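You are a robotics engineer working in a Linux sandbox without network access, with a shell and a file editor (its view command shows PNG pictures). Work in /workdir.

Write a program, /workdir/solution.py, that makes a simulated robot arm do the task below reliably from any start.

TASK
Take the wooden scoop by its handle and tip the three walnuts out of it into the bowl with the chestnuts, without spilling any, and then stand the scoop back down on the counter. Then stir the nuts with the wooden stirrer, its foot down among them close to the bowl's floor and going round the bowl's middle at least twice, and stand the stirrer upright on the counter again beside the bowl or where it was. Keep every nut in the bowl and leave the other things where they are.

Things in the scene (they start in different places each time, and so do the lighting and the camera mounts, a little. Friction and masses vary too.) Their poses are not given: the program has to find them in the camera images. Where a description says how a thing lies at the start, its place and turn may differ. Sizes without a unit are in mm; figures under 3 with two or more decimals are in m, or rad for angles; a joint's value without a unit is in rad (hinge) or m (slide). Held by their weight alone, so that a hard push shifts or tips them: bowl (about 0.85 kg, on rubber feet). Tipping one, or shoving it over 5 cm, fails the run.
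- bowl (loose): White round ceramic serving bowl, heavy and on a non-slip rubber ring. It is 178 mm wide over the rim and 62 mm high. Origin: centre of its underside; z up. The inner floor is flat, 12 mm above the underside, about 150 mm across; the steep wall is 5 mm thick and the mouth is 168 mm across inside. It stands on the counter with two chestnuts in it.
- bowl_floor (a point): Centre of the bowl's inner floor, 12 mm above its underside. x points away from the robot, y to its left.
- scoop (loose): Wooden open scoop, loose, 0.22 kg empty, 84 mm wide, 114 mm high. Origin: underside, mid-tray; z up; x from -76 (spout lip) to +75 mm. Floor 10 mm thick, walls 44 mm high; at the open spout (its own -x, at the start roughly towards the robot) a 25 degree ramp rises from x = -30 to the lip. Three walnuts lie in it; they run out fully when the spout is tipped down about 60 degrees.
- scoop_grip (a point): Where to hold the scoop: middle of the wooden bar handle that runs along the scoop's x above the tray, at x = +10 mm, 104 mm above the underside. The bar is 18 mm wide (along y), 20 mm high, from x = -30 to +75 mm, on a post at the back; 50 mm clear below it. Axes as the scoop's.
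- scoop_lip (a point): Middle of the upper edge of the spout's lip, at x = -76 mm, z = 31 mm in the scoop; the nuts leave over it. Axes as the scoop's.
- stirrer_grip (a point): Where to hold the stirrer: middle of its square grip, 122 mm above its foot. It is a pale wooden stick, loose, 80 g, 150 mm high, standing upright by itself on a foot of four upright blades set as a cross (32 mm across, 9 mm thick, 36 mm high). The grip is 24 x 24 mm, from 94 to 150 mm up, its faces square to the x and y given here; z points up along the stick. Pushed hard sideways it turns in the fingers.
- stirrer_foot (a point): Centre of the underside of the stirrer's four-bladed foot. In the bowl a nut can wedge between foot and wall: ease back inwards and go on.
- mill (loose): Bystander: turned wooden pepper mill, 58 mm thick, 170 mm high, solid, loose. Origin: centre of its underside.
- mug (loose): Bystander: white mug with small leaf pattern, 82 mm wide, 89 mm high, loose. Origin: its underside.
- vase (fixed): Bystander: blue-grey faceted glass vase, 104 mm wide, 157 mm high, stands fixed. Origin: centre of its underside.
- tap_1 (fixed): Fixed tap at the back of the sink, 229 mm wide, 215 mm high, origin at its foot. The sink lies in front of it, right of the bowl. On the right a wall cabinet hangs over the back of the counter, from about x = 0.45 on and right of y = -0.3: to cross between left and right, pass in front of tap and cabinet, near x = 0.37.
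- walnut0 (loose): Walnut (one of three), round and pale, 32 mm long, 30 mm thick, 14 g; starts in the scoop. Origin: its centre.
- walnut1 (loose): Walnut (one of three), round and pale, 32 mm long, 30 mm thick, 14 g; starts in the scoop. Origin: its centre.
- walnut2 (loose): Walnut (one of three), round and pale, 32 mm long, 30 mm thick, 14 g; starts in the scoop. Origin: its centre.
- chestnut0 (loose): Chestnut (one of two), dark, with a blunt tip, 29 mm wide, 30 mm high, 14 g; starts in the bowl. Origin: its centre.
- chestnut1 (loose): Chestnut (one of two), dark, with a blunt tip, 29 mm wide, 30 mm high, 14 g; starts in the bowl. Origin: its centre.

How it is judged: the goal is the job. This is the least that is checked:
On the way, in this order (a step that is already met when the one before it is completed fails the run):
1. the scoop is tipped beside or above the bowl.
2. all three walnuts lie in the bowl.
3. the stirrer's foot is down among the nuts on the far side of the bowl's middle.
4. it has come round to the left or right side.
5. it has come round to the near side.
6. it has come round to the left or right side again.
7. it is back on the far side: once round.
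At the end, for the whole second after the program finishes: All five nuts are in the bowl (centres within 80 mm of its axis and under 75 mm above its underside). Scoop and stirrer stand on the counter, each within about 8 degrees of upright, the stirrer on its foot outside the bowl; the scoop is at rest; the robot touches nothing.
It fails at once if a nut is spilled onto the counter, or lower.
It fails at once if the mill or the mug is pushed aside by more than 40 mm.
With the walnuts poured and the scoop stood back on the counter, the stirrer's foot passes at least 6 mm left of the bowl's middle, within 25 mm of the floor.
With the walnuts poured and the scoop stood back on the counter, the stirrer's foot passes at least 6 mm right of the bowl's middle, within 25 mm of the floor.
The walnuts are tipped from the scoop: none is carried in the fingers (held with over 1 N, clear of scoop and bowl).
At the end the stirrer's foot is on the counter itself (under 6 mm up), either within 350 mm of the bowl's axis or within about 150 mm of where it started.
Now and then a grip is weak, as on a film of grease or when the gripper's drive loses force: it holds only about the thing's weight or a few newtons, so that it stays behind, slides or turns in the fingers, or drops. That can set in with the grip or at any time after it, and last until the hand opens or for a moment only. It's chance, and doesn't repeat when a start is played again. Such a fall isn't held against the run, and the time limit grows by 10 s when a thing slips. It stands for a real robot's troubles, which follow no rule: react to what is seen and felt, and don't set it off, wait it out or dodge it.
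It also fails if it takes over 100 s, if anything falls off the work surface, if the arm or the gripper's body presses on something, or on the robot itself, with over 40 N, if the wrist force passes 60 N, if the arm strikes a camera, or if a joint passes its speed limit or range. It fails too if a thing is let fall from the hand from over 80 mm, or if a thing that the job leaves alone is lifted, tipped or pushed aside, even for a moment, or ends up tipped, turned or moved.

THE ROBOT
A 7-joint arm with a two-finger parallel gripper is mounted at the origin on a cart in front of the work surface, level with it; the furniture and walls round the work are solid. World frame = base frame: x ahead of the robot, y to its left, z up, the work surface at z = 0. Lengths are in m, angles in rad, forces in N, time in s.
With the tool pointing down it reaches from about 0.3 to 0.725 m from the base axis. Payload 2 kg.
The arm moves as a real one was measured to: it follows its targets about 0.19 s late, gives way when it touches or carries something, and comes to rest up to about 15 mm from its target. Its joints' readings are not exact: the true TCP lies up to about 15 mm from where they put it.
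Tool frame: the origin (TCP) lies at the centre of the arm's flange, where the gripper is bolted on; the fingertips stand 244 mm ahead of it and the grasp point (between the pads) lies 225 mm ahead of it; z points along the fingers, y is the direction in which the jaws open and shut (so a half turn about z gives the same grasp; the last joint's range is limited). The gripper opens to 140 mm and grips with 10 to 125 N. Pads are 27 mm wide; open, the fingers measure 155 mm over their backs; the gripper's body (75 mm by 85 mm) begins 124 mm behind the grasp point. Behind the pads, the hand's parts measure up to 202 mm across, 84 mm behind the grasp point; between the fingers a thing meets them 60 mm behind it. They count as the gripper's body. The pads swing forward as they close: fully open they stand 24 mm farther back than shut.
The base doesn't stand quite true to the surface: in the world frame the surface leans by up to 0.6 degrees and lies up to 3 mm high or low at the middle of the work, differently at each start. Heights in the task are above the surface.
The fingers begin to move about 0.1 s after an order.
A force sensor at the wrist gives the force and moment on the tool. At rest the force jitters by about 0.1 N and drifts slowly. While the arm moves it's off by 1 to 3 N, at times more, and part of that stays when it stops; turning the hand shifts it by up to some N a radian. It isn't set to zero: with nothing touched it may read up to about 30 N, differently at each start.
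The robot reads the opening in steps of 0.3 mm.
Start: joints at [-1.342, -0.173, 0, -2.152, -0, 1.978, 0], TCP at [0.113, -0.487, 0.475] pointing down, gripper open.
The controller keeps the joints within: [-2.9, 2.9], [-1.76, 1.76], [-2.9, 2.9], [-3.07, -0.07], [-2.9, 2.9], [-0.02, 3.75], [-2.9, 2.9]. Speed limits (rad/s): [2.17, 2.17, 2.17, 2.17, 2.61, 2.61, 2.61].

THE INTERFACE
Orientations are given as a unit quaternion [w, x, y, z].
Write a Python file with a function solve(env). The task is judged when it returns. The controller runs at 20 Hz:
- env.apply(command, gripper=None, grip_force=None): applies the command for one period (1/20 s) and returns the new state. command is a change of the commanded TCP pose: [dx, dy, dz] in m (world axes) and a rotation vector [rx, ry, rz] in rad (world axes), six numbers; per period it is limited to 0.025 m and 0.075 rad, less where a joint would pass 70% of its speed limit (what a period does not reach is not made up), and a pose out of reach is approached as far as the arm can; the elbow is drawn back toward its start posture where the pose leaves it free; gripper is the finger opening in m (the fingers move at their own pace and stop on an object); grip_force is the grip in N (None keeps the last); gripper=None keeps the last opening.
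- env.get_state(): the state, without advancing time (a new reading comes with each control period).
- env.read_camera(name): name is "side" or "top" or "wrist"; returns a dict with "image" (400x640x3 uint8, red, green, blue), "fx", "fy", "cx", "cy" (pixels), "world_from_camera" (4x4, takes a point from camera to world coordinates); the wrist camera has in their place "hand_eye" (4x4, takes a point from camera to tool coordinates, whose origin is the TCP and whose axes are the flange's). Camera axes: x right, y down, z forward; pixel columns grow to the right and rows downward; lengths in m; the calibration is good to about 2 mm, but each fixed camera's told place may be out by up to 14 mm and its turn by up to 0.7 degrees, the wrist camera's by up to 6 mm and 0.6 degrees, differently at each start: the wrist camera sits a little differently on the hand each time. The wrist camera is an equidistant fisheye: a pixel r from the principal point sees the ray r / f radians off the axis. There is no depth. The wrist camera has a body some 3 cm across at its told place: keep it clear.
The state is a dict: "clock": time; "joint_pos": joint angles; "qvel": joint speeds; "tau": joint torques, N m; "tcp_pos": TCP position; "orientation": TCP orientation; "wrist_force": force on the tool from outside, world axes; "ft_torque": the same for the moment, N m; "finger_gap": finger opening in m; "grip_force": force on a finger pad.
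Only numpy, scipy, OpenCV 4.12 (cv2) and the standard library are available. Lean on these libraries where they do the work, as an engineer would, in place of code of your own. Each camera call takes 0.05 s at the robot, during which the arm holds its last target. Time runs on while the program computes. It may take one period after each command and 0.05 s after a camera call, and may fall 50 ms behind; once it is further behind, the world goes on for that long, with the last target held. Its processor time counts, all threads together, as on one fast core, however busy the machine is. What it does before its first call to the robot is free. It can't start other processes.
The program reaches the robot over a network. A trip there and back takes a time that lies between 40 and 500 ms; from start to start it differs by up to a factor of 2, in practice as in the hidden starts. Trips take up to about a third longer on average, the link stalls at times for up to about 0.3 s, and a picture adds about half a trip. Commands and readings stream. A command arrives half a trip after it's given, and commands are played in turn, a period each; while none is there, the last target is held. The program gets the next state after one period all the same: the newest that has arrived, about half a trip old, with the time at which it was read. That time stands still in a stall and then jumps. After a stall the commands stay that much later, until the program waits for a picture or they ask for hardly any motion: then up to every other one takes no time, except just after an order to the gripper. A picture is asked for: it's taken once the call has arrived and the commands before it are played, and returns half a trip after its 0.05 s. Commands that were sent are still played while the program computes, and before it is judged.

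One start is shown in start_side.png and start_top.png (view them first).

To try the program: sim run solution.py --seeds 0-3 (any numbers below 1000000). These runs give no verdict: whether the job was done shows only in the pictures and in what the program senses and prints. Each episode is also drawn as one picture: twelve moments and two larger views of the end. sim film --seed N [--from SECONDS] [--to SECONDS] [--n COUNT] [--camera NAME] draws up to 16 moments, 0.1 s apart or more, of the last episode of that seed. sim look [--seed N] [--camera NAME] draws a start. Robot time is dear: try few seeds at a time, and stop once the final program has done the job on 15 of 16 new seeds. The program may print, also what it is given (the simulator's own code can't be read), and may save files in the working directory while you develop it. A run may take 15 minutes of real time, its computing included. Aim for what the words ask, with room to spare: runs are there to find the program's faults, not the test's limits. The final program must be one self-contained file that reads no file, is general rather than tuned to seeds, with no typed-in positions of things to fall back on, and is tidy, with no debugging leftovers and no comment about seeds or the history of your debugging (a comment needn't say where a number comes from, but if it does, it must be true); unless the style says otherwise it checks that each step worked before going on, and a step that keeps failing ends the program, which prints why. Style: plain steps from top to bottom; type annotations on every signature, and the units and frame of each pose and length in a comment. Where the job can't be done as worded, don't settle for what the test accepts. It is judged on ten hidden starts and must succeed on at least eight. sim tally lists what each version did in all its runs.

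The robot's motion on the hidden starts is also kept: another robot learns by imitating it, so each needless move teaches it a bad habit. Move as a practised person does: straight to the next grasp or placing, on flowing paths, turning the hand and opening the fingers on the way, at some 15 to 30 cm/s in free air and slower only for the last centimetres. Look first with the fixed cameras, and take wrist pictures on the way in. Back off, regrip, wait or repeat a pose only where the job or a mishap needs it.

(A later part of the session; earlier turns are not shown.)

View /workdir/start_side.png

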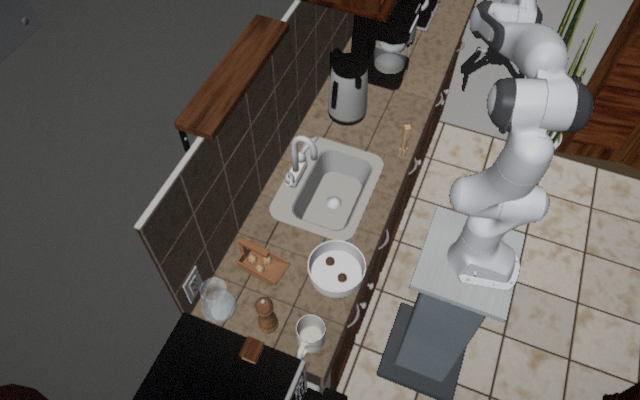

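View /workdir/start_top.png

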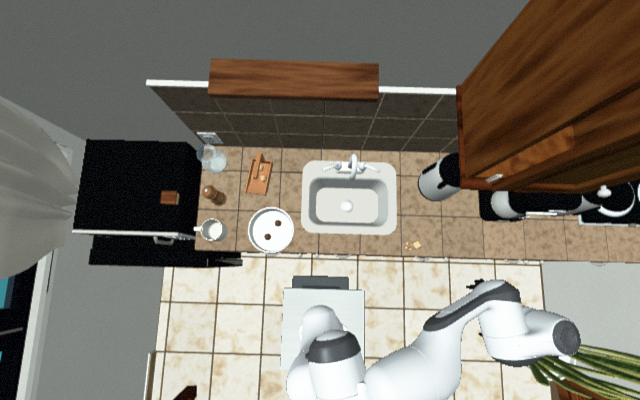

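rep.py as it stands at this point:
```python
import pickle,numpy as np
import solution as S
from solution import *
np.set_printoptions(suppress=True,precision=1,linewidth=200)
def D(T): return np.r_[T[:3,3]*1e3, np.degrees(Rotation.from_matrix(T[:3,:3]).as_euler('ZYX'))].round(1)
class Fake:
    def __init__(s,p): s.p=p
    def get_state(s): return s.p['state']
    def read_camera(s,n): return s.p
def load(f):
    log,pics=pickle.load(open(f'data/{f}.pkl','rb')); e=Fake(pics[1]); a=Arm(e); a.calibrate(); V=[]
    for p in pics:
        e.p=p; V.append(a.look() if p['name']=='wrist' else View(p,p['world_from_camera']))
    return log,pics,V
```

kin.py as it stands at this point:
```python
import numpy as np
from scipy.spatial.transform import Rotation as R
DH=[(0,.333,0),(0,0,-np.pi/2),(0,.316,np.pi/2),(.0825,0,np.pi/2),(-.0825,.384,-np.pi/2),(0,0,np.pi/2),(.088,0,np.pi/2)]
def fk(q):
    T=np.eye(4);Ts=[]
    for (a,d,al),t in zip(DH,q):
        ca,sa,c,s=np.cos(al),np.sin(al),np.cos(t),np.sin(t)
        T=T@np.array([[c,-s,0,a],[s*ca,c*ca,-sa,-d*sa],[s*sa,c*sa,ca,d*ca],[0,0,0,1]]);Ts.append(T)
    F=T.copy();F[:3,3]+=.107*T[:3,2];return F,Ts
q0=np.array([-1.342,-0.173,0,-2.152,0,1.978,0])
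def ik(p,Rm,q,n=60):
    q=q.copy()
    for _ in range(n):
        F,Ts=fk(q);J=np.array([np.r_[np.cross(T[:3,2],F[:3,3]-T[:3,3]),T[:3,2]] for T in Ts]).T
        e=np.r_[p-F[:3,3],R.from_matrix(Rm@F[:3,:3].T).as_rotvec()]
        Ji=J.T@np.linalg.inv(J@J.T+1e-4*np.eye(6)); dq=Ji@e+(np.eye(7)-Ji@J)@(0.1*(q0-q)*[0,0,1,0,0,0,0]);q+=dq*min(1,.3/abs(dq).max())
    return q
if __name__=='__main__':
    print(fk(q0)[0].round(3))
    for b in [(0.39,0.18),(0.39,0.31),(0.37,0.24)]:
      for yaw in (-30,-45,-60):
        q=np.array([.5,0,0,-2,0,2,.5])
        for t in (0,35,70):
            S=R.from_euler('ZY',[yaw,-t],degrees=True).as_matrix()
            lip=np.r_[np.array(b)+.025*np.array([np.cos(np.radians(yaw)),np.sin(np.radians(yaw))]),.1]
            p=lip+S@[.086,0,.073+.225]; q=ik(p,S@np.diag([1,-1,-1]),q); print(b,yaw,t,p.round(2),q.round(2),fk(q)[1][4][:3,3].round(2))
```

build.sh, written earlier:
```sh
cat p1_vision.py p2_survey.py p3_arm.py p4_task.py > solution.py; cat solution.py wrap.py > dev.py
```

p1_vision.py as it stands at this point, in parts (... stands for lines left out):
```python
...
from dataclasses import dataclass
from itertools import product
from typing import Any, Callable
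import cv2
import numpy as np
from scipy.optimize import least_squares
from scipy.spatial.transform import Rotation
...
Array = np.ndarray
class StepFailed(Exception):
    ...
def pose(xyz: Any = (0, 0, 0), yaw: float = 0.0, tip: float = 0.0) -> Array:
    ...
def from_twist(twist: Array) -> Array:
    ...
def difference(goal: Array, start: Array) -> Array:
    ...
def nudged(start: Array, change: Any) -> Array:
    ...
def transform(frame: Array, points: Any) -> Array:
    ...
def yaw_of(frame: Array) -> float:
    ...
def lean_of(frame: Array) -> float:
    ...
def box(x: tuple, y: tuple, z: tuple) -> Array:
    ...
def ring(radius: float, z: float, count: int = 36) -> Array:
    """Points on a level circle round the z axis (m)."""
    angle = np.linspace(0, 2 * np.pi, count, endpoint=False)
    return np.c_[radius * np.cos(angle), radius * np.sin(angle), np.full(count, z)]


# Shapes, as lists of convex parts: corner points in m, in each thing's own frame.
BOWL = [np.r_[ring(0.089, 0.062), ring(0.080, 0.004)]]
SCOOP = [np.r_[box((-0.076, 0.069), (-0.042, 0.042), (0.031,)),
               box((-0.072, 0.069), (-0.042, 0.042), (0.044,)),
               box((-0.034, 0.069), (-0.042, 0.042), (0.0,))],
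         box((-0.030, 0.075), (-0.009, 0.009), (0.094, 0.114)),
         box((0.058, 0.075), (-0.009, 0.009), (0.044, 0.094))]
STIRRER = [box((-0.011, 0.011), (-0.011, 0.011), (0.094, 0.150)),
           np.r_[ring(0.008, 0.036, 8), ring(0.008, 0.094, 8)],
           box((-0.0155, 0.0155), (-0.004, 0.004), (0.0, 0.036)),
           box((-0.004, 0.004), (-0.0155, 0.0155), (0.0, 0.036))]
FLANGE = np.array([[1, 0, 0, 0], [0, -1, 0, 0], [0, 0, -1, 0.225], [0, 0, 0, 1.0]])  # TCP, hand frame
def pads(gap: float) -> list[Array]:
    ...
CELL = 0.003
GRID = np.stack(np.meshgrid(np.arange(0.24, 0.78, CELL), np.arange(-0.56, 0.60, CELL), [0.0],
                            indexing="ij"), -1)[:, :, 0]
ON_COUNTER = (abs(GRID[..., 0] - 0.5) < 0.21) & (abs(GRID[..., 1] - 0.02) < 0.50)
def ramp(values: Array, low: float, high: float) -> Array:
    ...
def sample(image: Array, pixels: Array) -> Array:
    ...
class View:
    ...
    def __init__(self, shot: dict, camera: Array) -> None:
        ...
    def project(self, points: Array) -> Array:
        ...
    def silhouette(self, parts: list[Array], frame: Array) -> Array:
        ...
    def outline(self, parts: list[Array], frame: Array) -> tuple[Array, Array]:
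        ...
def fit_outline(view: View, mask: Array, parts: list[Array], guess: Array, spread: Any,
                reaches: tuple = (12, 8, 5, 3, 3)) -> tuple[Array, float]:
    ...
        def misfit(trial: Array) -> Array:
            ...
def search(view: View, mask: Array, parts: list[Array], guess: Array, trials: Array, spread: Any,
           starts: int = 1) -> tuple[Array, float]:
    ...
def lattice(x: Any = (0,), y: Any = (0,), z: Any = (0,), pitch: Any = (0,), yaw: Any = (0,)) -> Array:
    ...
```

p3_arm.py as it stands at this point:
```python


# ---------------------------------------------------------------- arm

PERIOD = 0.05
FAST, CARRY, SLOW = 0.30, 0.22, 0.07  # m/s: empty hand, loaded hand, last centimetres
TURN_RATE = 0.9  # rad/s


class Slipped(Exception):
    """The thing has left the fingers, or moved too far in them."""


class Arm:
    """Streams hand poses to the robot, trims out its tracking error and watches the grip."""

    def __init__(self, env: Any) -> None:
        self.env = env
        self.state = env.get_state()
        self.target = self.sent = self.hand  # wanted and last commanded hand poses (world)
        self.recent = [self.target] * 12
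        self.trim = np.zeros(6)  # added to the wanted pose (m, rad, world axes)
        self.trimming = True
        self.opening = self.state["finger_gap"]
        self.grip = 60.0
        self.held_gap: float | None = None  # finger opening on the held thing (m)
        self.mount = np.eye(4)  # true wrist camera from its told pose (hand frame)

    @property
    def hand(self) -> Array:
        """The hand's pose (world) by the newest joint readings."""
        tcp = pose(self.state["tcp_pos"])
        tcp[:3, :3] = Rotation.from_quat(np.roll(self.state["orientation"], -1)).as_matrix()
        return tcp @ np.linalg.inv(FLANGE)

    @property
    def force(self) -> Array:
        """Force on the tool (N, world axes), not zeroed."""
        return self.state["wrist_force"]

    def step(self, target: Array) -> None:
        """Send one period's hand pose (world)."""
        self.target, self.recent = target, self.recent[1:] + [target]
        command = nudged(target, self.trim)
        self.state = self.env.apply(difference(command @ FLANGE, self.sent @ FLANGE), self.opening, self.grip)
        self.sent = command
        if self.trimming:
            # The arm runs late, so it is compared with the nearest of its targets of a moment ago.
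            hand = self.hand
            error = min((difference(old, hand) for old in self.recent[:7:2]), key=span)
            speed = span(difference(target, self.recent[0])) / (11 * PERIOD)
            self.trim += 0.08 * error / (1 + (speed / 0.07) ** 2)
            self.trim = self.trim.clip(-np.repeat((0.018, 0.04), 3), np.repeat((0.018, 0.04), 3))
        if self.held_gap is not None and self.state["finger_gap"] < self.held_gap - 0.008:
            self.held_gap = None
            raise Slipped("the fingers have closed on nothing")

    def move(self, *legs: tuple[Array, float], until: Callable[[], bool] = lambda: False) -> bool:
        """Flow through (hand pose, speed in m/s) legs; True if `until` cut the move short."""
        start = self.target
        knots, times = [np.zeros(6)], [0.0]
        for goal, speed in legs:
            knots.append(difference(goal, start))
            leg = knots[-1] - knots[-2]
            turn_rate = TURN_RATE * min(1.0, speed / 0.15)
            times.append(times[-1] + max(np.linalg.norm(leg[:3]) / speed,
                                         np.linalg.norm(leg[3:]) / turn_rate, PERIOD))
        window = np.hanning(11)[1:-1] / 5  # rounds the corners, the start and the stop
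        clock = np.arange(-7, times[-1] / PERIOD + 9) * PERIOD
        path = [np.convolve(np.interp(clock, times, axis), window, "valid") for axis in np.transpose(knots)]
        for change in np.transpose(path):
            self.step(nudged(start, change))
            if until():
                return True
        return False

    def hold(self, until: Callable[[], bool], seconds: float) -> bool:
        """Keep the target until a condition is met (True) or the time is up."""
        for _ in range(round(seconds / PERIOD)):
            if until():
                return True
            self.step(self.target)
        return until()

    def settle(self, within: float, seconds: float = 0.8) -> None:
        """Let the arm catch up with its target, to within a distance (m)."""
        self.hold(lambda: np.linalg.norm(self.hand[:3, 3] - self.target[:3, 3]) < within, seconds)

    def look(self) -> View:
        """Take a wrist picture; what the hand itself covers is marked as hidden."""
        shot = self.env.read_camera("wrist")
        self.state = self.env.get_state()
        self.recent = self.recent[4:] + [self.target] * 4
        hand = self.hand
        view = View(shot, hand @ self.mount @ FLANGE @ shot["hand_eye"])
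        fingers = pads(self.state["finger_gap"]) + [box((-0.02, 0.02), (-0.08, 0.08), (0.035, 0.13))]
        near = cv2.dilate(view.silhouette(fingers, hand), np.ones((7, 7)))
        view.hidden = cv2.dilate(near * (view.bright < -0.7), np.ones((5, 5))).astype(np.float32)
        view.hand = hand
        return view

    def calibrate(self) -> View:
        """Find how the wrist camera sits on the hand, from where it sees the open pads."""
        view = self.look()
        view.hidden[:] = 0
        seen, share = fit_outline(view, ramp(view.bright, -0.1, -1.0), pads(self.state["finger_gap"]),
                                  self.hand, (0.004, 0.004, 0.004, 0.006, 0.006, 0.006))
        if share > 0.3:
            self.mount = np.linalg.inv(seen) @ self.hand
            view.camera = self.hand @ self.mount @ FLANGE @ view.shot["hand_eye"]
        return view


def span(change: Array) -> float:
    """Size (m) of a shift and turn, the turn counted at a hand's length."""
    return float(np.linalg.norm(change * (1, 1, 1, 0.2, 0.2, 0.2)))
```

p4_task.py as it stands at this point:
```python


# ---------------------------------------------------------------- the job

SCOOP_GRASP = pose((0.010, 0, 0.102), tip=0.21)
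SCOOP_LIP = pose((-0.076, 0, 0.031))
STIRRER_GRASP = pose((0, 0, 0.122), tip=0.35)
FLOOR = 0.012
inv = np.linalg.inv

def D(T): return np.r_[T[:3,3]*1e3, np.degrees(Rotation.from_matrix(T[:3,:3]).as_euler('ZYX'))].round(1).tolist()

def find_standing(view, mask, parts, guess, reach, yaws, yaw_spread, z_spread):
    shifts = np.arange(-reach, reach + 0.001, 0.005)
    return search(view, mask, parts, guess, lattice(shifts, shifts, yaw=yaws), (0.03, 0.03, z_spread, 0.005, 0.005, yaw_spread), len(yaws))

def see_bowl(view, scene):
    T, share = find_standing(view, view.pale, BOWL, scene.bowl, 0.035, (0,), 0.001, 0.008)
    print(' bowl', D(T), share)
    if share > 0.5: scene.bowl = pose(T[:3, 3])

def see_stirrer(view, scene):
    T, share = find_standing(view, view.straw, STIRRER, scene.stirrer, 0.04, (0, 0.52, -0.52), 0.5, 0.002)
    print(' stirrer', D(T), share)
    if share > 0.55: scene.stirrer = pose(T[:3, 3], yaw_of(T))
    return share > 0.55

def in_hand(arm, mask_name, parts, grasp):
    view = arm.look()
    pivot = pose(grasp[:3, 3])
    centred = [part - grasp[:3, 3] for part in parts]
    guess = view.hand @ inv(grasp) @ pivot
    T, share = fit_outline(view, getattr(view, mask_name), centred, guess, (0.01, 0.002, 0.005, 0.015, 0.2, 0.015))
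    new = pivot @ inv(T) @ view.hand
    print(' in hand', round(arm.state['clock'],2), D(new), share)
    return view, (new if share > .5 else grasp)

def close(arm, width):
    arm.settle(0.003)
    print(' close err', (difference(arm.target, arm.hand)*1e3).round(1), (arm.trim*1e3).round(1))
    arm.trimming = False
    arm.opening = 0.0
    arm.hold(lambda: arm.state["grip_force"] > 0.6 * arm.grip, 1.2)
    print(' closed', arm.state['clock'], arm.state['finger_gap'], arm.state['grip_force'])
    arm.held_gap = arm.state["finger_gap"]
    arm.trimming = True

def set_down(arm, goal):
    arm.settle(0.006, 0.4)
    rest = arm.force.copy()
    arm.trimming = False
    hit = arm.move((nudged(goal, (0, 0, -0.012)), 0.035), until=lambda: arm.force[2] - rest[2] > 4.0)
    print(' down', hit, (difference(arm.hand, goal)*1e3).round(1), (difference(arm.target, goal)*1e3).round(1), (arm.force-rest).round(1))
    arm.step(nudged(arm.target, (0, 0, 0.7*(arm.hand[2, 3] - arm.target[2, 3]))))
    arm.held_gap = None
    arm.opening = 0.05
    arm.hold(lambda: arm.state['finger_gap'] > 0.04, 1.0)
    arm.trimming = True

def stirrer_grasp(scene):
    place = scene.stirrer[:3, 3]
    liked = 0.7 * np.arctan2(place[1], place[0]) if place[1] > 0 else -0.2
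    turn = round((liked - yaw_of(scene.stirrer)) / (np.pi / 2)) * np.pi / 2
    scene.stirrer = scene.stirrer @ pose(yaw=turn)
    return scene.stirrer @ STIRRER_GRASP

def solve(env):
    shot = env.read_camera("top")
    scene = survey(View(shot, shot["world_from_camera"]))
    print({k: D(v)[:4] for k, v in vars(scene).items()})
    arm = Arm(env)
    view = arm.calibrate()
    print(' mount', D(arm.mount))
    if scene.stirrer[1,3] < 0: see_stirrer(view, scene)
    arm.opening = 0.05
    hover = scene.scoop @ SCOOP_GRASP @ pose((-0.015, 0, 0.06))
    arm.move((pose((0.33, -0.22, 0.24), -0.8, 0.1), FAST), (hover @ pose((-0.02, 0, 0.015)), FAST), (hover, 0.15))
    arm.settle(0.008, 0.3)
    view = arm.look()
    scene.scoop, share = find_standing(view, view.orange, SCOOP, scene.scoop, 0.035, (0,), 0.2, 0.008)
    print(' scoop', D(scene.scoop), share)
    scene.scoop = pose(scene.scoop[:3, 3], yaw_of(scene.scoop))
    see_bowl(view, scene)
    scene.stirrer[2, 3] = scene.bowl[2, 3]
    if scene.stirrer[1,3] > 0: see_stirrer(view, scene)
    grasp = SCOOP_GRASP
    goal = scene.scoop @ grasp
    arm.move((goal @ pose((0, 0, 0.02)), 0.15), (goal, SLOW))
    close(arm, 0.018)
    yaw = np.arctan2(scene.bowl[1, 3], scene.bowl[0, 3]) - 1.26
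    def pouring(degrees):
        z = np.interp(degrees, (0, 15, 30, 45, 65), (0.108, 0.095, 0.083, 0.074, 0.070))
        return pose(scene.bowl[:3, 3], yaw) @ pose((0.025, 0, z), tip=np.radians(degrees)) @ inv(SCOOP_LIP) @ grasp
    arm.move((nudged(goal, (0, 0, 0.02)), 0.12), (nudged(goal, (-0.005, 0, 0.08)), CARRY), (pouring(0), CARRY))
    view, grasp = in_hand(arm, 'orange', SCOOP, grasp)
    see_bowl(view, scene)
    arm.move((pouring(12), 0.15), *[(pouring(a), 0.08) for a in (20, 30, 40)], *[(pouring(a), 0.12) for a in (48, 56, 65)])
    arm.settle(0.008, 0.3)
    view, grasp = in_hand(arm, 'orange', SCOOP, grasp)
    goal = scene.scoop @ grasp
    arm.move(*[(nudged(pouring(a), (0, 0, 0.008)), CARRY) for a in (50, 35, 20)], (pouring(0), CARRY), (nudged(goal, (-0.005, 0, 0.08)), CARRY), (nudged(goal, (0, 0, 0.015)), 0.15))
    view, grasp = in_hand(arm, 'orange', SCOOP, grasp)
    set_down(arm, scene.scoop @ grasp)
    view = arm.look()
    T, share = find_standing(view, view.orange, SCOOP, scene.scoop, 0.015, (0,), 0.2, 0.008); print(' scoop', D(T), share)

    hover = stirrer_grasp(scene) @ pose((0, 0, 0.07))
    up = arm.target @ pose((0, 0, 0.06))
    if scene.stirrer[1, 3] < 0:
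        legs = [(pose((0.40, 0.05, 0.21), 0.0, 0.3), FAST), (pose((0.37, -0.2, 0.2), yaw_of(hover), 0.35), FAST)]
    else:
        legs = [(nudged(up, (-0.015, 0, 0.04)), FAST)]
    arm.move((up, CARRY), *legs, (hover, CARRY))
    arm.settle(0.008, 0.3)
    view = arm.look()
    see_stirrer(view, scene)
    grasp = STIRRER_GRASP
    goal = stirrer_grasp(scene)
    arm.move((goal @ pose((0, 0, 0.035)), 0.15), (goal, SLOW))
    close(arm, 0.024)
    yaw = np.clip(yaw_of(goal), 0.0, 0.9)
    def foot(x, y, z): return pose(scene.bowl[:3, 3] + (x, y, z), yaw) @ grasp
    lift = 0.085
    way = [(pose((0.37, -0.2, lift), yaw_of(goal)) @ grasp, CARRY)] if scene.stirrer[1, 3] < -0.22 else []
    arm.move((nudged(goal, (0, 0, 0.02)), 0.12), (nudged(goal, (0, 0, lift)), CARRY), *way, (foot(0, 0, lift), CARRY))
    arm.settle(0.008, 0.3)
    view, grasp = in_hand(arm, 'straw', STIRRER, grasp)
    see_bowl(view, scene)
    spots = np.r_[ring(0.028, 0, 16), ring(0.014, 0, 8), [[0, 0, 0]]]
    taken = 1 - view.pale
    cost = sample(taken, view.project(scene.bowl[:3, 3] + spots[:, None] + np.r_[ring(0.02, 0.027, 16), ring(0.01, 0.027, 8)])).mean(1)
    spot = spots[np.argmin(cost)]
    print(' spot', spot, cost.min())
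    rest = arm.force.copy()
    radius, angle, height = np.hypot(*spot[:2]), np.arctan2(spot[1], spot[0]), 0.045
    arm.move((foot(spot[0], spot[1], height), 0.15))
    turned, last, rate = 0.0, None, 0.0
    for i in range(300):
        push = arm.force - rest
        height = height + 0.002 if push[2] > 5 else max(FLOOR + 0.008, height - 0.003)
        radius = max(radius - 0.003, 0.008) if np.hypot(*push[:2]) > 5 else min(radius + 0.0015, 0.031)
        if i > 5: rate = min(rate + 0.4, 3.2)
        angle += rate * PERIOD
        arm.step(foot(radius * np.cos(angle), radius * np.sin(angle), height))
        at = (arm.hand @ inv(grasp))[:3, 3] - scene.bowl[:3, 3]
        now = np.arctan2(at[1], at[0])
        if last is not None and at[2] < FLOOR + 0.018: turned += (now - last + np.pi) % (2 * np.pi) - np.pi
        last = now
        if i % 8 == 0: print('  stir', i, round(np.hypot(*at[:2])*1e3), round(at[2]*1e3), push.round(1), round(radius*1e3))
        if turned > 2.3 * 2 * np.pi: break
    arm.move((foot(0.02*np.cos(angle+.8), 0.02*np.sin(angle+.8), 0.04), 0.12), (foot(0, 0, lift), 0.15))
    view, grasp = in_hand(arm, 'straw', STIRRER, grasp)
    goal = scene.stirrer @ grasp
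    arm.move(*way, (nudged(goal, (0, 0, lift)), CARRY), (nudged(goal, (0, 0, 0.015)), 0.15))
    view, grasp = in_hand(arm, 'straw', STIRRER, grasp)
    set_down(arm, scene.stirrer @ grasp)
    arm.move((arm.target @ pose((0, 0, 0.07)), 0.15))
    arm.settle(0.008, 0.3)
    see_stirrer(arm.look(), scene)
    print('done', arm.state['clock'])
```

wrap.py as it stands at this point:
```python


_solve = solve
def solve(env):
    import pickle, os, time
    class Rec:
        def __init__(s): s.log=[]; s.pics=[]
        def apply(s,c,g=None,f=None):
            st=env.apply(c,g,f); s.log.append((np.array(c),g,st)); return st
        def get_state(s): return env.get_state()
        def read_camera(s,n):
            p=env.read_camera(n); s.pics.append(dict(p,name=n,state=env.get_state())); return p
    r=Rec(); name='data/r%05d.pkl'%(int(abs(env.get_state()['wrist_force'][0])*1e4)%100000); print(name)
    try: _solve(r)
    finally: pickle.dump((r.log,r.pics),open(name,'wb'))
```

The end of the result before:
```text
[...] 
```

```bash
cd /workdir; python3 - <<'E'
from rep import *
import kin
for f,b in (('r72830',(.395,.258,0)),('r39105',(.411,.259,0))):
    log,pics,V=load(f); t=np.array([s['clock'] for _,_,s in log])
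    for p in pics[2:]:
        s=p['state']; q=s['joint_pos']; v=(kin.fk(q+s['qvel']*.01)[0]@inv(FLANGE)-kin.fk(q)[0]@inv(FLANGE))[:3,3]*1e5
        print(round(s['clock'],2),round(s['clock']-t[t<s['clock']-1e-6][-1],2),v)
    print([ (round(s['clock'],2),round(s['grip_force'])) for _,_,s in log if 21.2<s['clock']<22.2])
log,pics,V=load('r39105'); v=V[8]
B=[np.r_[ring(0.089, 0.062), ring(.083, 0.002)]]
T,q=fit_outline(v,v.pale,B,pose((.411,.259,0)),(.03,.03,.008,.005,.005,.001))
im=cv2.resize(pics[8]['image'],None,fx=6,fy=6,interpolation=cv2.INTER_CUBIC)
for pts,c in ((ring(.089,.062,90),(0,255,0)),(ring(.084,.062,90),(255,0,0)),(ring(.075,.012,90),(0,0,255)),(ring(.083,.002,90),(255,0,255))):
    for u in v.project(transform(T,pts)): cv2.circle(im,tuple(np.round((u+.5)*6-.5).astype(int)),2,c,-1)
cv2.imwrite('v.png',im[400:1450,1400:2500,::-1])
E
```

View /workdir/v.png

```text
4.92 0.41 [ 3.4  3.9 -0.1]
8.9 0.24 [-49.7 -29.4  12.6]
11.71 0.3 [16.5  4.7 13.8]
15.03 0.43 [2.8 2.9 3.5]
16.89 0.23 [0.8 0.9 0.9]
19.4 0.3 [17.  -8.1  0. ]
24.18 0.32 [4.3 3.6 3.2]
31.66 0.29 [-3.5 -8.1 33.9]
33.98 0.23 [ 6.3  1.  -7.8]
37.56 0.4 [-5.  -9.2 -3.7]
[(21.24, 0), (21.31, 0), (21.35, 0), (21.4, 12), (21.46, 58), (21.49, 58), (21.56, 58), (21.61, 60), (21.66, 38), (21.69, 27), (21.75, 24), (21.8, 24), (21.85, 23), (21.89, 23), (21.96, 23), (22.01, 23), (22.06, 23), (22.09, 23), (22.12, 23)]
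4.83 0.35 [4.5 6.4 2.8]
8.62 0.25 [-28.9  -9.1   5.7]
11.66 0.48 [-1.9  3.5  0.5]
15.03 0.31 [  1.6  -3.7 -23.5]
16.96 0.27 [-0.   2.2  1.2]
20.64 0.23 [ 8.5  5.2 -6.6]
27.48 0.31 [ 4.6 -0.1 -1.5]
34.91 0.3 [-5.4 -4.4 38.1]
38.86 0.25 [ -1.5  -8.  -38.2]
42.57 0.54 [-5.3 10.  -3.5]
[(21.25, 0), (21.3, 0), (21.37, 0), (21.42, 0), (21.46, 0), (21.51, 0), (21.56, 0), (21.6, 0), (21.66, 0), (21.68, 0), (21.76, 0), (21.81, 0), (21.86, 0), (21.91, 0), (21.97, 0), (22.01, 0), (22.02, 0), (22.02, 0), (22.16, 0)]
```

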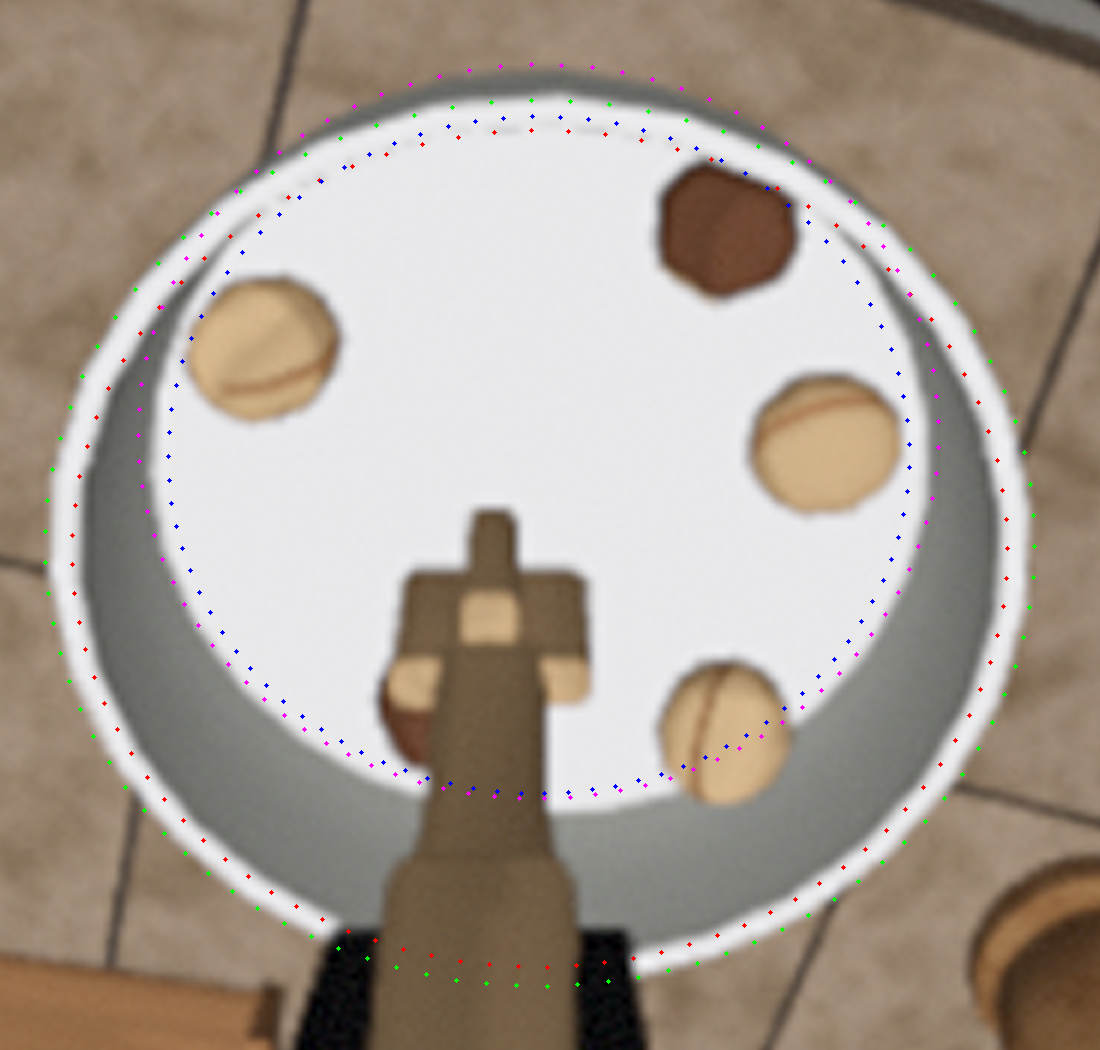

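```bash
cd /workdir; python3 - <<'E'
def sub(f,a,b):
    s=open(f).read(); assert a in s,a; open(f,'w').write(s.replace(a,b))
sub('p1_vision.py',"ring(0.089, 0.062), ring(0.080, 0.004)","ring(0.0897, 0.062), ring(0.0835, 0.002)")
sub('p3_arm.py','''        shot = self.env.read_camera("wrist")
''','''        before, asked = self.hand, self.state["clock"]
        shot = self.env.read_camera("wrist")
''')
sub('p3_arm.py','''        hand = self.hand
        view = View''','''        # The picture is a little older than the readings that come with it.
        age = PICTURE_AGE / max(self.state["clock"] - asked, PICTURE_AGE)
        hand = nudged(self.hand, age * difference(before, self.hand))
        view = View''')
sub('p3_arm.py','PERIOD = 0.05\n','PERIOD = 0.05\nPICTURE_AGE = 0.08\n')
sub('p3_arm.py','self.grip = 60.0','self.grip = 90.0')
sub('p4_task.py',"hit = arm.move((nudged(goal, (0, 0, -0.012)), 0.035), until=lambda: arm.force[2] - rest[2] > 4.0)","hit = arm.move((goal, 0.06), (nudged(goal, (0, 0, -0.03)), 0.035), until=lambda: arm.force[2] - rest[2] > 3.0)")
sub('p4_task.py',"0.0015, 0.031)","0.0015, 0.040)")
sub('p4_task.py',"    turned, last, rate","""    if True:
        arm.trimming = False; arm.settle(0.003); rest2 = arm.force.copy()
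        hit = arm.move((foot(spot[0], spot[1], -0.02), 0.025), until=lambda: arm.force[2] - rest2[2] > 3.0)
        print(' TOUCH', hit, (((arm.hand @ inv(grasp))[:3, 3] - scene.bowl[:3, 3])*1e3).round(1)); height = 0.02; arm.move((foot(spot[0], spot[1], height), 0.1)); arm.trimming = True
    turned, last, rate""")
sub('p4_task.py',"        if i % 8 == 0: print('  stir', i, round(np.hypot(*at[:2])*1e3), round(at[2]*1e3), push.round(1), round(radius*1e3))","        L.append([np.hypot(*at[:2])*1e3, at[2]*1e3, np.hypot(*push[:2]), push[2]])")
sub('p4_task.py',"    for i in range(300):","    L = []\n    for i in range(300):")
sub('p4_task.py',"    arm.move((foot(0.02*np","    print(' stir r,z,F,Fz', len(L), np.percentile(L[20:], [0,50,100], axis=0).T.round(1).tolist())\n    arm.move((foot(0.02*np")
s=open('wrap.py').read()
s=s.replace("    finally: pickle","""    except Slipped as e:
        print('SLIPPED',e,env.get_state()['clock'])
        for _ in range(10): r.apply(np.zeros(6))
        for n in ('wrist','top','side'): r.read_camera(n)
    finally:
        g=[(round(s['clock'],1),round(s['grip_force']),round(s['finger_gap']*1e3,1)) for (_,o,s),(_,_,p) in zip(r.log[1:],r.log) if o==0 and s['grip_force']<p['grip_force']-6]
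        print('grip dips',g)
        pickle""")
open('wrap.py','w').write(s)
E
sh build.sh; sim run dev.py --seeds 8-15 | grep -v -e peaks_ -e printed -e mount -e "{'bowl" | sed 's/\(0\.[0-9][0-9]\)[0-9]\{6,\}/\1/;s/  peaks (.*limit)//'
```

```text
seed 8: ran (39.58 s, 0.51 s of it while the program computed)
: {'wrist_N': 6.32, 'joint_speed': 0.51}
    data/r02933.pkl
     scoop [609.1, 244.0, 4.2, -8.0, -0.2, 0.1] 0.97
     bowl [395.7, 315.4, -1.8, -0.0, -0.0, -0.0] 0.97
     stirrer [536.9, 395.0, -1.2, -9.4, -0.6, -0.1] 0.78
     close err [ 2.1  0.7  0.8 -0.3 -9.9 -4.6] [  6.    4.3   0.8   1.6 -13.8  -7.7]
     closed 6.5333 0.01 88.43177040693263
     in hand 8.18 [12.9, -0.4, 107.7, 0.5, -9.4, -0.3] 0.88
     bowl [401.2, 313.9, -3.1, 0.0, -0.0, -0.0] 0.625
     in hand 10.99 [17.9, -0.8, 101.2, 0.3, -6.1, -0.1] 0.92
     in hand 14.12 [12.3, -0.7, 106.4, 0.2, -11.4, 0.0] 0.95
     down True [10.5  5.7 -1.5 13.  17.3 14.3] [  0.    0.  -13.7   0.   -0.   -0. ] [-2.6  0.8  8.3]
     scoop [617.1, 251.0, -0.4, -7.0, -0.1, 0.1] 0.90
     stirrer [557.5, 391.7, -1.3, -24.6, -0.0, -0.0] 0.38
     close err [ 1.8  1.7 -1.5  1.1 -3.1  1.4] [  2.3   4.3   1.1   6.1 -19.   -4.8]
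     closed 19.925 0.02 87.57877767769969
     in hand 22.2 [-3.2, -0.8, 123.6, 0.1, -19.3, -0.4] 0.55
     bowl [399.3, 321.0, 1.6, -0.0, -0.4, 0.1] 0.925
     spot [0.01 0.01979899 0.        ] 0.0
     TOUCH True [14.8 20.6  8.7]
     stir r,z,F,Fz 111 [[31.9, 39.4, 47.7], [13.5, 19.4, 27.9], [0.2, 1.3, 3.9], [-2.1, -0.3, 1.2]]
     in hand 33.31 [-1.1, -1.0, 121.4, 0.4, -18.5, -0.3] 0.55
     in hand 35.12 [6.1, -0.3, 115.5, 0.4, -17.2, -0.9] 0.79
     down True [-4.9 -4.3  7.4 -3.2 -4.4 -0.5] [ 0.   0.  -9.9  0.  -0.  -0. ] [0.4 0.4 3.1]
     stirrer [561.1, 381.0, -1.6, 35.0, -0.1, 0.1] 0.35
    done 38.1333
    grip dips []
seed 9: ran (42.78 s, 0.47 s of it while the program computed)
: {'wrist_N': 5.66, 'joint_speed': 0.49}
    data/r72681.pkl
     scoop [590.8, 327.6, 0.2, 5.1, -0.0, -0.1] 0.94
     bowl [394.0, 233.8, -2.1, 0.0, -0.0, 0.0] 1.0
     stirrer [485.1, 462.2, -3.2, -34.8, -0.5, 0.5] 0.90
     close err [-0.   2.5 -1.6 14.9  0.8  3.2] [ 4.4  7.   0.9 10.9 -8.2  0.3]
     closed 7.0583 0.01 82.38165528659033
     in hand 9.1 [12.3, -0.9, 109.0, -0.0, -10.6, -0.0] 0.97
     bowl [397.2, 234.4, -2.5, -0.0, -0.0, -0.0] 0.65
     in hand 11.92 [15.1, -0.4, 104.2, 0.2, -8.3, -0.4] 0.91
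     in hand 15.38 [12.7, 0.2, 106.3, 0.2, -12.1, -0.6] 0.98
     down True [ 2.8  3.9 -1.8 12.1 11.8 14.4] [  0.    0.  -16.9  -0.   -0.    0. ] [-1.3 -0.6  4.4]
     scoop [594.1, 333.2, -2.4, 6.3, -0.1, -0.1] 0.86
     stirrer [485.9, 461.4, -1.7, 55.7, -0.1, -0.1] 0.92
     close err [ 1.9  2.5 -7.  -4.   5.6  0.8] [ 2.4  8.8  1.3 15.2 -2.6  6.7]
     closed 22.1333 0.02 87.70628584497217
     in hand 24.77 [5.1, 0.0, 123.3, 0.1, -18.1, -0.1] 0.13
     bowl [394.9, 231.9, -0.3, -0.0, -0.1, -0.0] 0.95
     spot [-0.01  0.01979899  0.        ] 0.0
     TOUCH True [-25.7  17.5  13. ]
     stir r,z,F,Fz 108 [[24.8, 34.9, 42.0], [13.2, 21.3, 29.0], [0.1, 1.2, 3.7], [-1.8, -0.1, 1.5]]
     in hand 35.76 [3.1, 0.0, 122.8, 0.1, -18.9, -0.1] 0.15
     in hand 38.13 [3.1, -0.2, 120.9, 0.3, -21.5, -0.3] 0.85
     down True [  2.5  -2.7   0.8  -8.4  -2.9 -12.2] [  0.    0.  -16.7  -0.   -0.    0. ] [-1.  -0.   4.8]
     stirrer [491.6, 458.9, -0.6, 53.7, -0.1, -0.1] 0.83
    done 41.3583
    grip dips [(22.4, 48, 23.1), (22.4, 20, 23.7)]
seed 10: ran (47.93 s, 0.52 s of it while the program computed)
: {'wrist_N': 5.91, 'joint_speed': 0.51}
    data/r47058.pkl
     stirrer [366.7, -360.3, -0.8, -12.4, -0.2, -0.3] 1.0
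     scoop [600.1, 191.7, 4.5, 19.4, -0.1, -0.1] 0.93
     bowl [430.0, 294.7, 1.4, -0.0, -0.3, 0.1] 0.89
     close err [ 2.4  0.6  0.9 -1.  -6.2 -3.9] [  7.7   3.9  -0.   -3.1 -13.   -8. ]
     closed 6.7333 0.01 88.2738168621745
     in hand 9.12 [11.9, -0.5, 107.4, 0.2, -9.7, -0.1] 0.91
     bowl [433.1, 293.2, 1.1, -0.0, -0.0, -0.0] 0.75
     in hand 12.06 [13.3, -0.5, 106.1, 0.5, -9.2, -0.1] 0.93
     in hand 15.63 [12.0, -0.2, 105.9, 0.3, -11.0, -0.3] 0.95
     down True [ -0.3   1.9  -1.4 -12.4  -3.5  -3.3] [  0.    0.  -17.4  -0.    0.    0. ] [-2.7 -1.2  5.9]
     scoop [602.2, 193.6, 1.7, 19.0, -0.0, -0.2] 0.96
     stirrer [376.2, -356.5, 0.8, -14.0, -0.3, -0.5] 1.0
     close err [-0.5 -2.7 -1.  -3.1 -0.4 -2.7] [ 1.8 -5.6  1.2 -9.8 -7.7 -0.7]
     closed 22.9833 0.02 87.77178750839084
     in hand 27.47 [-7.7, 0.0, 131.0, -0.1, -21.0, 0.1] 0.87
     bowl [430.6, 296.3, 6.5, 0.0, -0.2, 0.1] 0.94
     spot [0.01 0.02586863 0.        ] 0.0
     TOUCH True [13.  24.2  2.2]
     stir r,z,F,Fz 110 [[29.4, 38.8, 46.5], [13.6, 20.3, 28.3], [0.2, 1.2, 3.2], [-2.0, -0.3, 2.3]]
     in hand 39.21 [-8.5, 0.3, 131.3, -0.2, -21.3, 0.2] 0.78
     in hand 43.25 [0.6, -0.1, 124.6, -0.2, -19.6, -0.0] 0.92
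     down True [-1.4  7.3 -0.8 10.7 -9.4  5.4] [  0.    0.  -14.3  -0.    0.   -0. ] [-0.1  1.8  3.8]
     stirrer [379.9, -354.0, 0.8, -11.0, -0.3, -0.6] 0.94
    done 46.5083
    grip dips []
seed 11: ran (46.61 s, 0.47 s of it while the program computed)
: {'wrist_N': 6.94, 'joint_speed': 0.48}
    data/r09202.pkl
     stirrer [330.4, -375.5, -1.8, -30.7, -0.4, -0.3] 0.80
     scoop [589.7, 317.2, -0.5, -21.3, -0.2, 0.3] 0.97
     bowl [408.0, 217.9, -7.9, 0.0, -0.4, -0.1] 0.73
     close err [ 1.5  1.4 -0.9 12.7 -5.4  4.1] [ 2.9  7.3  1.3 12.1 -1.3  9.4]
     closed 7.1667 0.01 87.6923372971612
     in hand 9.19 [11.4, -0.9, 107.4, -0.1, -10.0, -0.3] 0.94
     bowl [408.3, 216.0, -6.2, -0.0, 0.0, -0.0] 0.68
     in hand 11.8 [13.0, -0.3, 105.4, -0.1, -9.1, -0.9] 0.95
     in hand 15.1 [12.0, -0.5, 104.9, 0.0, -10.6, -0.4] 1.0
     down True [ 1.3  2.9 -1.1  4.8  7.4  5.9] [  0.    0.  -20.7  -0.   -0.    0. ] [-1.3 -1.6  6.7]
     scoop [591.9, 322.6, -3.8, -21.1, -0.2, 0.4] 0.93
     stirrer [343.5, -373.2, -8.3, -38.7, -0.2, -0.3] 0.94
     close err [ 1.2 -2.5 -0.4 -6.  -3.4  2.6] [ 0.7 -5.8  1.5 -7.6 -5.  -2.3]
     closed 23.4583 0.02 86.42686979117681
     in hand 27.62 [-0.6, 0.2, 123.1, 0.2, -19.1, -0.6] 0.75
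     bowl [407.0, 217.9, -0.3, 0.0, -0.3, 0.1] 0.93
     spot [-0.01  0.01979899  0.        ] 0.0
     TOUCH True [-14.7  18.6   3.2]
     stir r,z,F,Fz 107 [[27.2, 35.9, 45.0], [13.7, 20.0, 28.3], [0.2, 1.3, 3.5], [-1.5, -0.1, 2.1]]
     in hand 38.62 [-0.5, 0.5, 123.5, 0.1, -19.0, -0.9] 0.85
     in hand 42.48 [2.5, -0.2, 121.3, -0.1, -19.0, -0.5] 0.90
     down True [-1.7 -0.2  2.2  1.6  8.1  1.1] [  0.    0.  -12.5   0.    0.   -0. ] [-2.2 -0.   7.4]
     stirrer [345.4, -378.3, -7.3, -29.8, -0.0, 0.0] 0.91
    done 45.1833
    grip dips []
seed 12: ran (45.73 s, 0.37 s of it while the program computed)
: {'wrist_N': 8.13, 'joint_speed': 0.51}
    data/r57502.pkl
     stirrer [331.7, -334.1, -1.7, 3.0, -0.1, -0.1] 0.76
     scoop [589.9, 231.1, 4.3, -24.8, -0.3, 0.1] 0.93
     bowl [383.1, 310.5, -3.8, 0.0, -0.0, 0.0] 1.0
     close err [ 2.4  0.6 -1.4  9.4 -7.   9. ] [  5.4   4.2   1.7   0.1 -10.3  12.6]
     closed 6.6583 0.01 88.73722169286339
     in hand 8.3 [15.6, -0.5, 107.0, 0.4, -9.5, -0.2] 0.90
     bowl [386.5, 307.9, -3.9, 0.0, -0.0, -0.0] 0.57
     in hand 11.09 [19.8, -0.4, 103.5, 0.4, -6.8, -0.2] 0.95
     in hand 14.05 [15.5, -0.3, 106.4, 0.4, -10.8, -0.1] 0.97
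     down True [ 2.3  5.   0.4 15.5 10.6 13.5] [  0.   0. -17.  -0.  -0.  -0.] [-1.2 -0.5  4.1]
     scoop [592.2, 237.9, 0.7, -23.6, -0.2, 0.1] 0.94
     stirrer [346.3, -330.4, -5.8, -13.9, -0.4, -0.7] 0.91
     close err [ 1.6 -0.7 -1.4 -6.3 -6.1  2.3] [-0.2 -2.5  0.7 -4.3 -5.3 -3.9]
     closed 21.375 0.02 87.55834579467773
     in hand 25.68 [-4.1, 0.4, 125.7, -0.1, -20.0, 0.5] 0.85
     bowl [383.8, 311.2, 3.1, -0.0, -0.4, -0.0] 0.85
     spot [0.01 0.02586863 0.        ] 0.0
     TOUCH True [14.9 25.8 -1.1]
     stir r,z,F,Fz 111 [[28.1, 36.7, 45.6], [15.4, 20.6, 28.3], [0.1, 1.3, 4.8], [-1.6, -0.2, 3.0]]
     in hand 37.61 [-5.5, 0.1, 126.9, -0.4, -19.9, 0.7] 0.80
     in hand 41.7 [-0.4, 0.1, 122.5, -0.2, -19.4, 0.4] 0.87
     down True [-2.7  1.6  0.6  6.7  8.5  6.3] [  0.    0.  -14.5   0.    0.   -0. ] [-5.1  3.7 16.3]
     stirrer [348.5, -330.4, -7.1, -14.7, -0.4, -0.6] 0.86
    done 44.2917
    grip dips []
seed 13: ran (45.77 s, 0.29 s of it while the program computed)
: {'wrist_N': 7.76, 'joint_speed': 0.51}
    data/r35392.pkl
     stirrer [333.7, -360.8, 0.3, -1.0, -0.0, -0.4] 0.98
     scoop [587.4, 319.0, 2.4, -29.0, -0.1, 0.4] 0.953125
     bowl [405.8, 301.6, -2.1, 0.0, -0.2, -0.1] 0.90
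     close err [  0.5   2.6  -1.   16.  -10.    7.3] [-2.4  4.3  0.8  8.3  3.6  7. ]
     closed 6.4833 0.015168 87.69698214135133
     in hand 8.18 [11.7, -0.4, 103.8, 0.3, -9.3, -0.6] 0.96
     bowl [410.0, 302.9, 0.2, 0.0, -0.0, -0.0] 0.71
     in hand 11.01 [13.6, -0.4, 102.1, 0.4, -8.5, -0.6] 0.93
     in hand 14.07 [11.7, 0.3, 102.5, 0.4, -10.8, -1.1] 0.97
     down True [ 0.1  3.6  1.4 17.4 20.9 12.1] [  0.    0.  -14.2   0.   -0.   -0. ] [-3.7 -0.7  9.7]
     scoop [586.9, 324.9, 0.3, -28.9, -0.0, 0.5] 0.92
     stirrer [339.6, -357.4, 0.0, -1.6, -0.1, -0.3] 0.92
     close err [ 1.2 -0.5 -1.1 -3.5 -7.  -0.9] [ 0.6 -3.1  0.2 -7.7 -4.4  0.1]
     closed 21.7833 0.02 87.60661468229955
     in hand 26.42 [-9.3, 0.2, 131.5, -0.0, -24.6, -0.1] 0.35
     bowl [404.1, 299.8, 4.6, -0.0, -0.2, 0.1] 0.93
     spot [1.71450552e-18 2.80000000e-02 0.00e+00] 0.0
     TOUCH True [ 2.9 28.8 11.5]
     stir r,z,F,Fz 108 [[30.2, 37.9, 51.4], [13.7, 20.2, 28.6], [0.1, 1.0, 2.2], [-2.3, -0.2, 1.2]]
     in hand 37.05 [-2.3, 0.7, 125.8, -0.2, -17.0, -0.4] 0.52
     in hand 41.24 [1.5, 0.2, 123.0, -0.3, -19.6, 0.0] 0.89
     down True [ 1.1  1.1 -0.4  3.8  0.7  3.8] [  0.    0.  -15.7  -0.   -0.    0. ] [-0.4  0.5  4.7]
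     stirrer [343.2, -357.4, 0.1, -2.2, -0.3, -0.1] 0.91
    done 44.3583
    grip dips []
seed 14: ran (49.06 s, 0.51 s of it while the program computed)
: {'wrist_N': 8.31, 'joint_speed': 0.58}
    data/r90243.pkl
     stirrer [417.4, -408.1, -1.5, 26.7, 0.1, -0.4] 0.86
     scoop [609.3, 275.2, 1.7, 0.4, -0.2, -0.1] 0.87
     bowl [412.3, 288.2, -4.2, -0.0, -0.0, 0.0] 1.0
     close err [ 2.2  1.  -0.7  8.5 -5.2  7.5] [  5.9   4.9   1.    0.4 -12.1  12.6]
     closed 6.8667 0.01 88.0222041411298
     in hand 8.74 [15.4, -0.6, 107.0, 0.5, -8.4, -0.4] 0.93
     bowl [417.0, 287.3, -3.8, 0.0, -0.0, -0.0] 0.74
     in hand 11.6 [17.0, -0.4, 105.3, 0.6, -7.4, -0.4] 0.95
     in hand 14.76 [14.4, -0.6, 105.6, 0.4, -10.7, -0.2] 1.0
     down True [ 2.8  3.7 -0.2 -0.8  8.3  9. ] [  0.    0.  -14.1  -0.    0.    0. ] [-5.1 -0.1 10.6]
     scoop [612.8, 279.8, -0.8, 1.6, -0.2, -0.2] 0.88
     stirrer [423.3, -403.7, -2.8, 34.5, 0.2, -0.5] 0.97
     close err [ 3.2 -0.9 -2.1  1.9 -7.  -6.9] [  3.3  -2.8   1.5  -0.9 -18.8 -18.8]
     closed 24.3333 0.02 87.56822288113142
     in hand 29.12 [-15.5, 0.1, 128.5, 0.2, -26.1, -0.2] 0.36
     bowl [413.6, 288.8, 1.7, -0.0, -0.3, 0.0] 0.93
     spot [0.01 0.02586863 0.        ] 0.0
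     TOUCH True [14.1 24.7  7.3]
     stir r,z,F,Fz 110 [[27.7, 38.0, 49.1], [13.7, 20.2, 28.6], [0.3, 1.3, 4.1], [-1.6, 0.0, 1.7]]
     in hand 40.24 [-6.2, -0.5, 122.5, 0.2, -15.4, 0.1] 0.45
     in hand 44.61 [-1.5, -0.1, 119.1, 0.4, -19.6, -0.4] 0.90
     down True [-3.1  0.5  5.3 -3.2 14.5 -1.6] [  0.    0.  -15.8  -0.   -0.    0. ] [-6.7  4.5 16. ]
     stirrer [424.3, -409.6, -2.8, -56.0, -0.4, -0.0] 0.875
    done 47.6083
    grip dips []
seed 15: ran (45.45 s, 0.42 s of it while the program computed)
: {'wrist_N': 8.38, 'joint_speed': 0.5}
    data/r31771.pkl
     stirrer [339.9, -334.9, -2.2, -54.0, -0.1, 0.1] 0.75
     scoop [603.6, 195.9, 2.9, -9.3, -0.2, 0.1] 0.89
     bowl [391.2, 254.0, -5.4, 0.0, -0.0, 0.0] 1.0
     close err [ 2.3 -1.5 -0.8 -1.6 -3.3 12.7] [  6.3   4.3   1.3  -0.9 -13.5  13.1]
     closed 6.825 0.01 88.45221757546824
     in hand 8.9 [12.7, -1.0, 108.5, 0.3, -10.4, -0.1] 0.93
     bowl [391.4, 249.8, -3.9, -0.0, -0.0, -0.0] 0.62
     in hand 11.88 [18.5, -0.6, 103.8, 0.4, -6.7, -0.2] 0.94
     in hand 14.97 [13.7, -0.9, 107.0, 0.4, -11.5, 0.2] 0.96
     down True [ 8.6  4.7 -1.3  0.2 14.2 10.5] [  0.    0.  -12.9  -0.    0.    0. ] [-5.  -0.2  8.2]
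     scoop [611.1, 201.4, -0.4, -8.4, -0.2, 0.2] 0.96
     stirrer [359.6, -329.0, -7.6, -37.7, -0.3, 0.2] 0.90
     close err [ 2.  -1.8 -1.2 -5.3 -3.4  1.9] [ 3.6 -3.2  3.3 -2.2 -6.   3.3]
     closed 22.225 0.02 87.55464061759994
     in hand 26.43 [6.6, -0.0, 123.6, -0.0, -17.5, 0.0] 0.15
     bowl [393.0, 251.7, 2.7, -0.0, -0.4, 0.2] 0.92
     spot [1.71450552e-18 2.80000000e-02 0.00e+00] 0.0
     TOUCH True [ 2.9 27.9 10. ]
     stir r,z,F,Fz 110 [[27.6, 36.1, 47.3], [14.0, 21.2, 28.8], [0.1, 1.0, 2.7], [-1.7, -0.1, 1.5]]
     in hand 37.4 [5.7, -0.1, 125.3, -0.1, -20.3, 0.0] 0.22
     in hand 41.16 [8.4, -0.3, 122.1, 0.0, -17.5, 0.1] 0.9
     down True [-4.4  4.9  2.8  0.  -2.5  3.9] [  0.    0.  -14.5   0.   -0.   -0. ] [-1.1  0.9  6.1]
     stirrer [362.3, -331.5, -8.5, -38.5, -0.3, -0.2] 0.97
    done 43.9917
    grip dips []
seed 8 drawn, picture: /workdir/pics/film_15_8.png
seed 9 drawn, picture: /workdir/pics/film_15_9.png
seed 10 drawn, picture: /workdir/pics/film_15_10.png
seed 11 drawn, picture: /workdir/pics/film_15_11.png
seed 12 drawn, picture: /workdir/pics/film_15_12.png
seed 13 drawn, picture: /workdir/pics/film_15_13.png
seed 14 drawn, picture: /workdir/pics/film_15_14.png
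seed 15 drawn, picture: /workdir/pics/film_15_15.png
8 run
```

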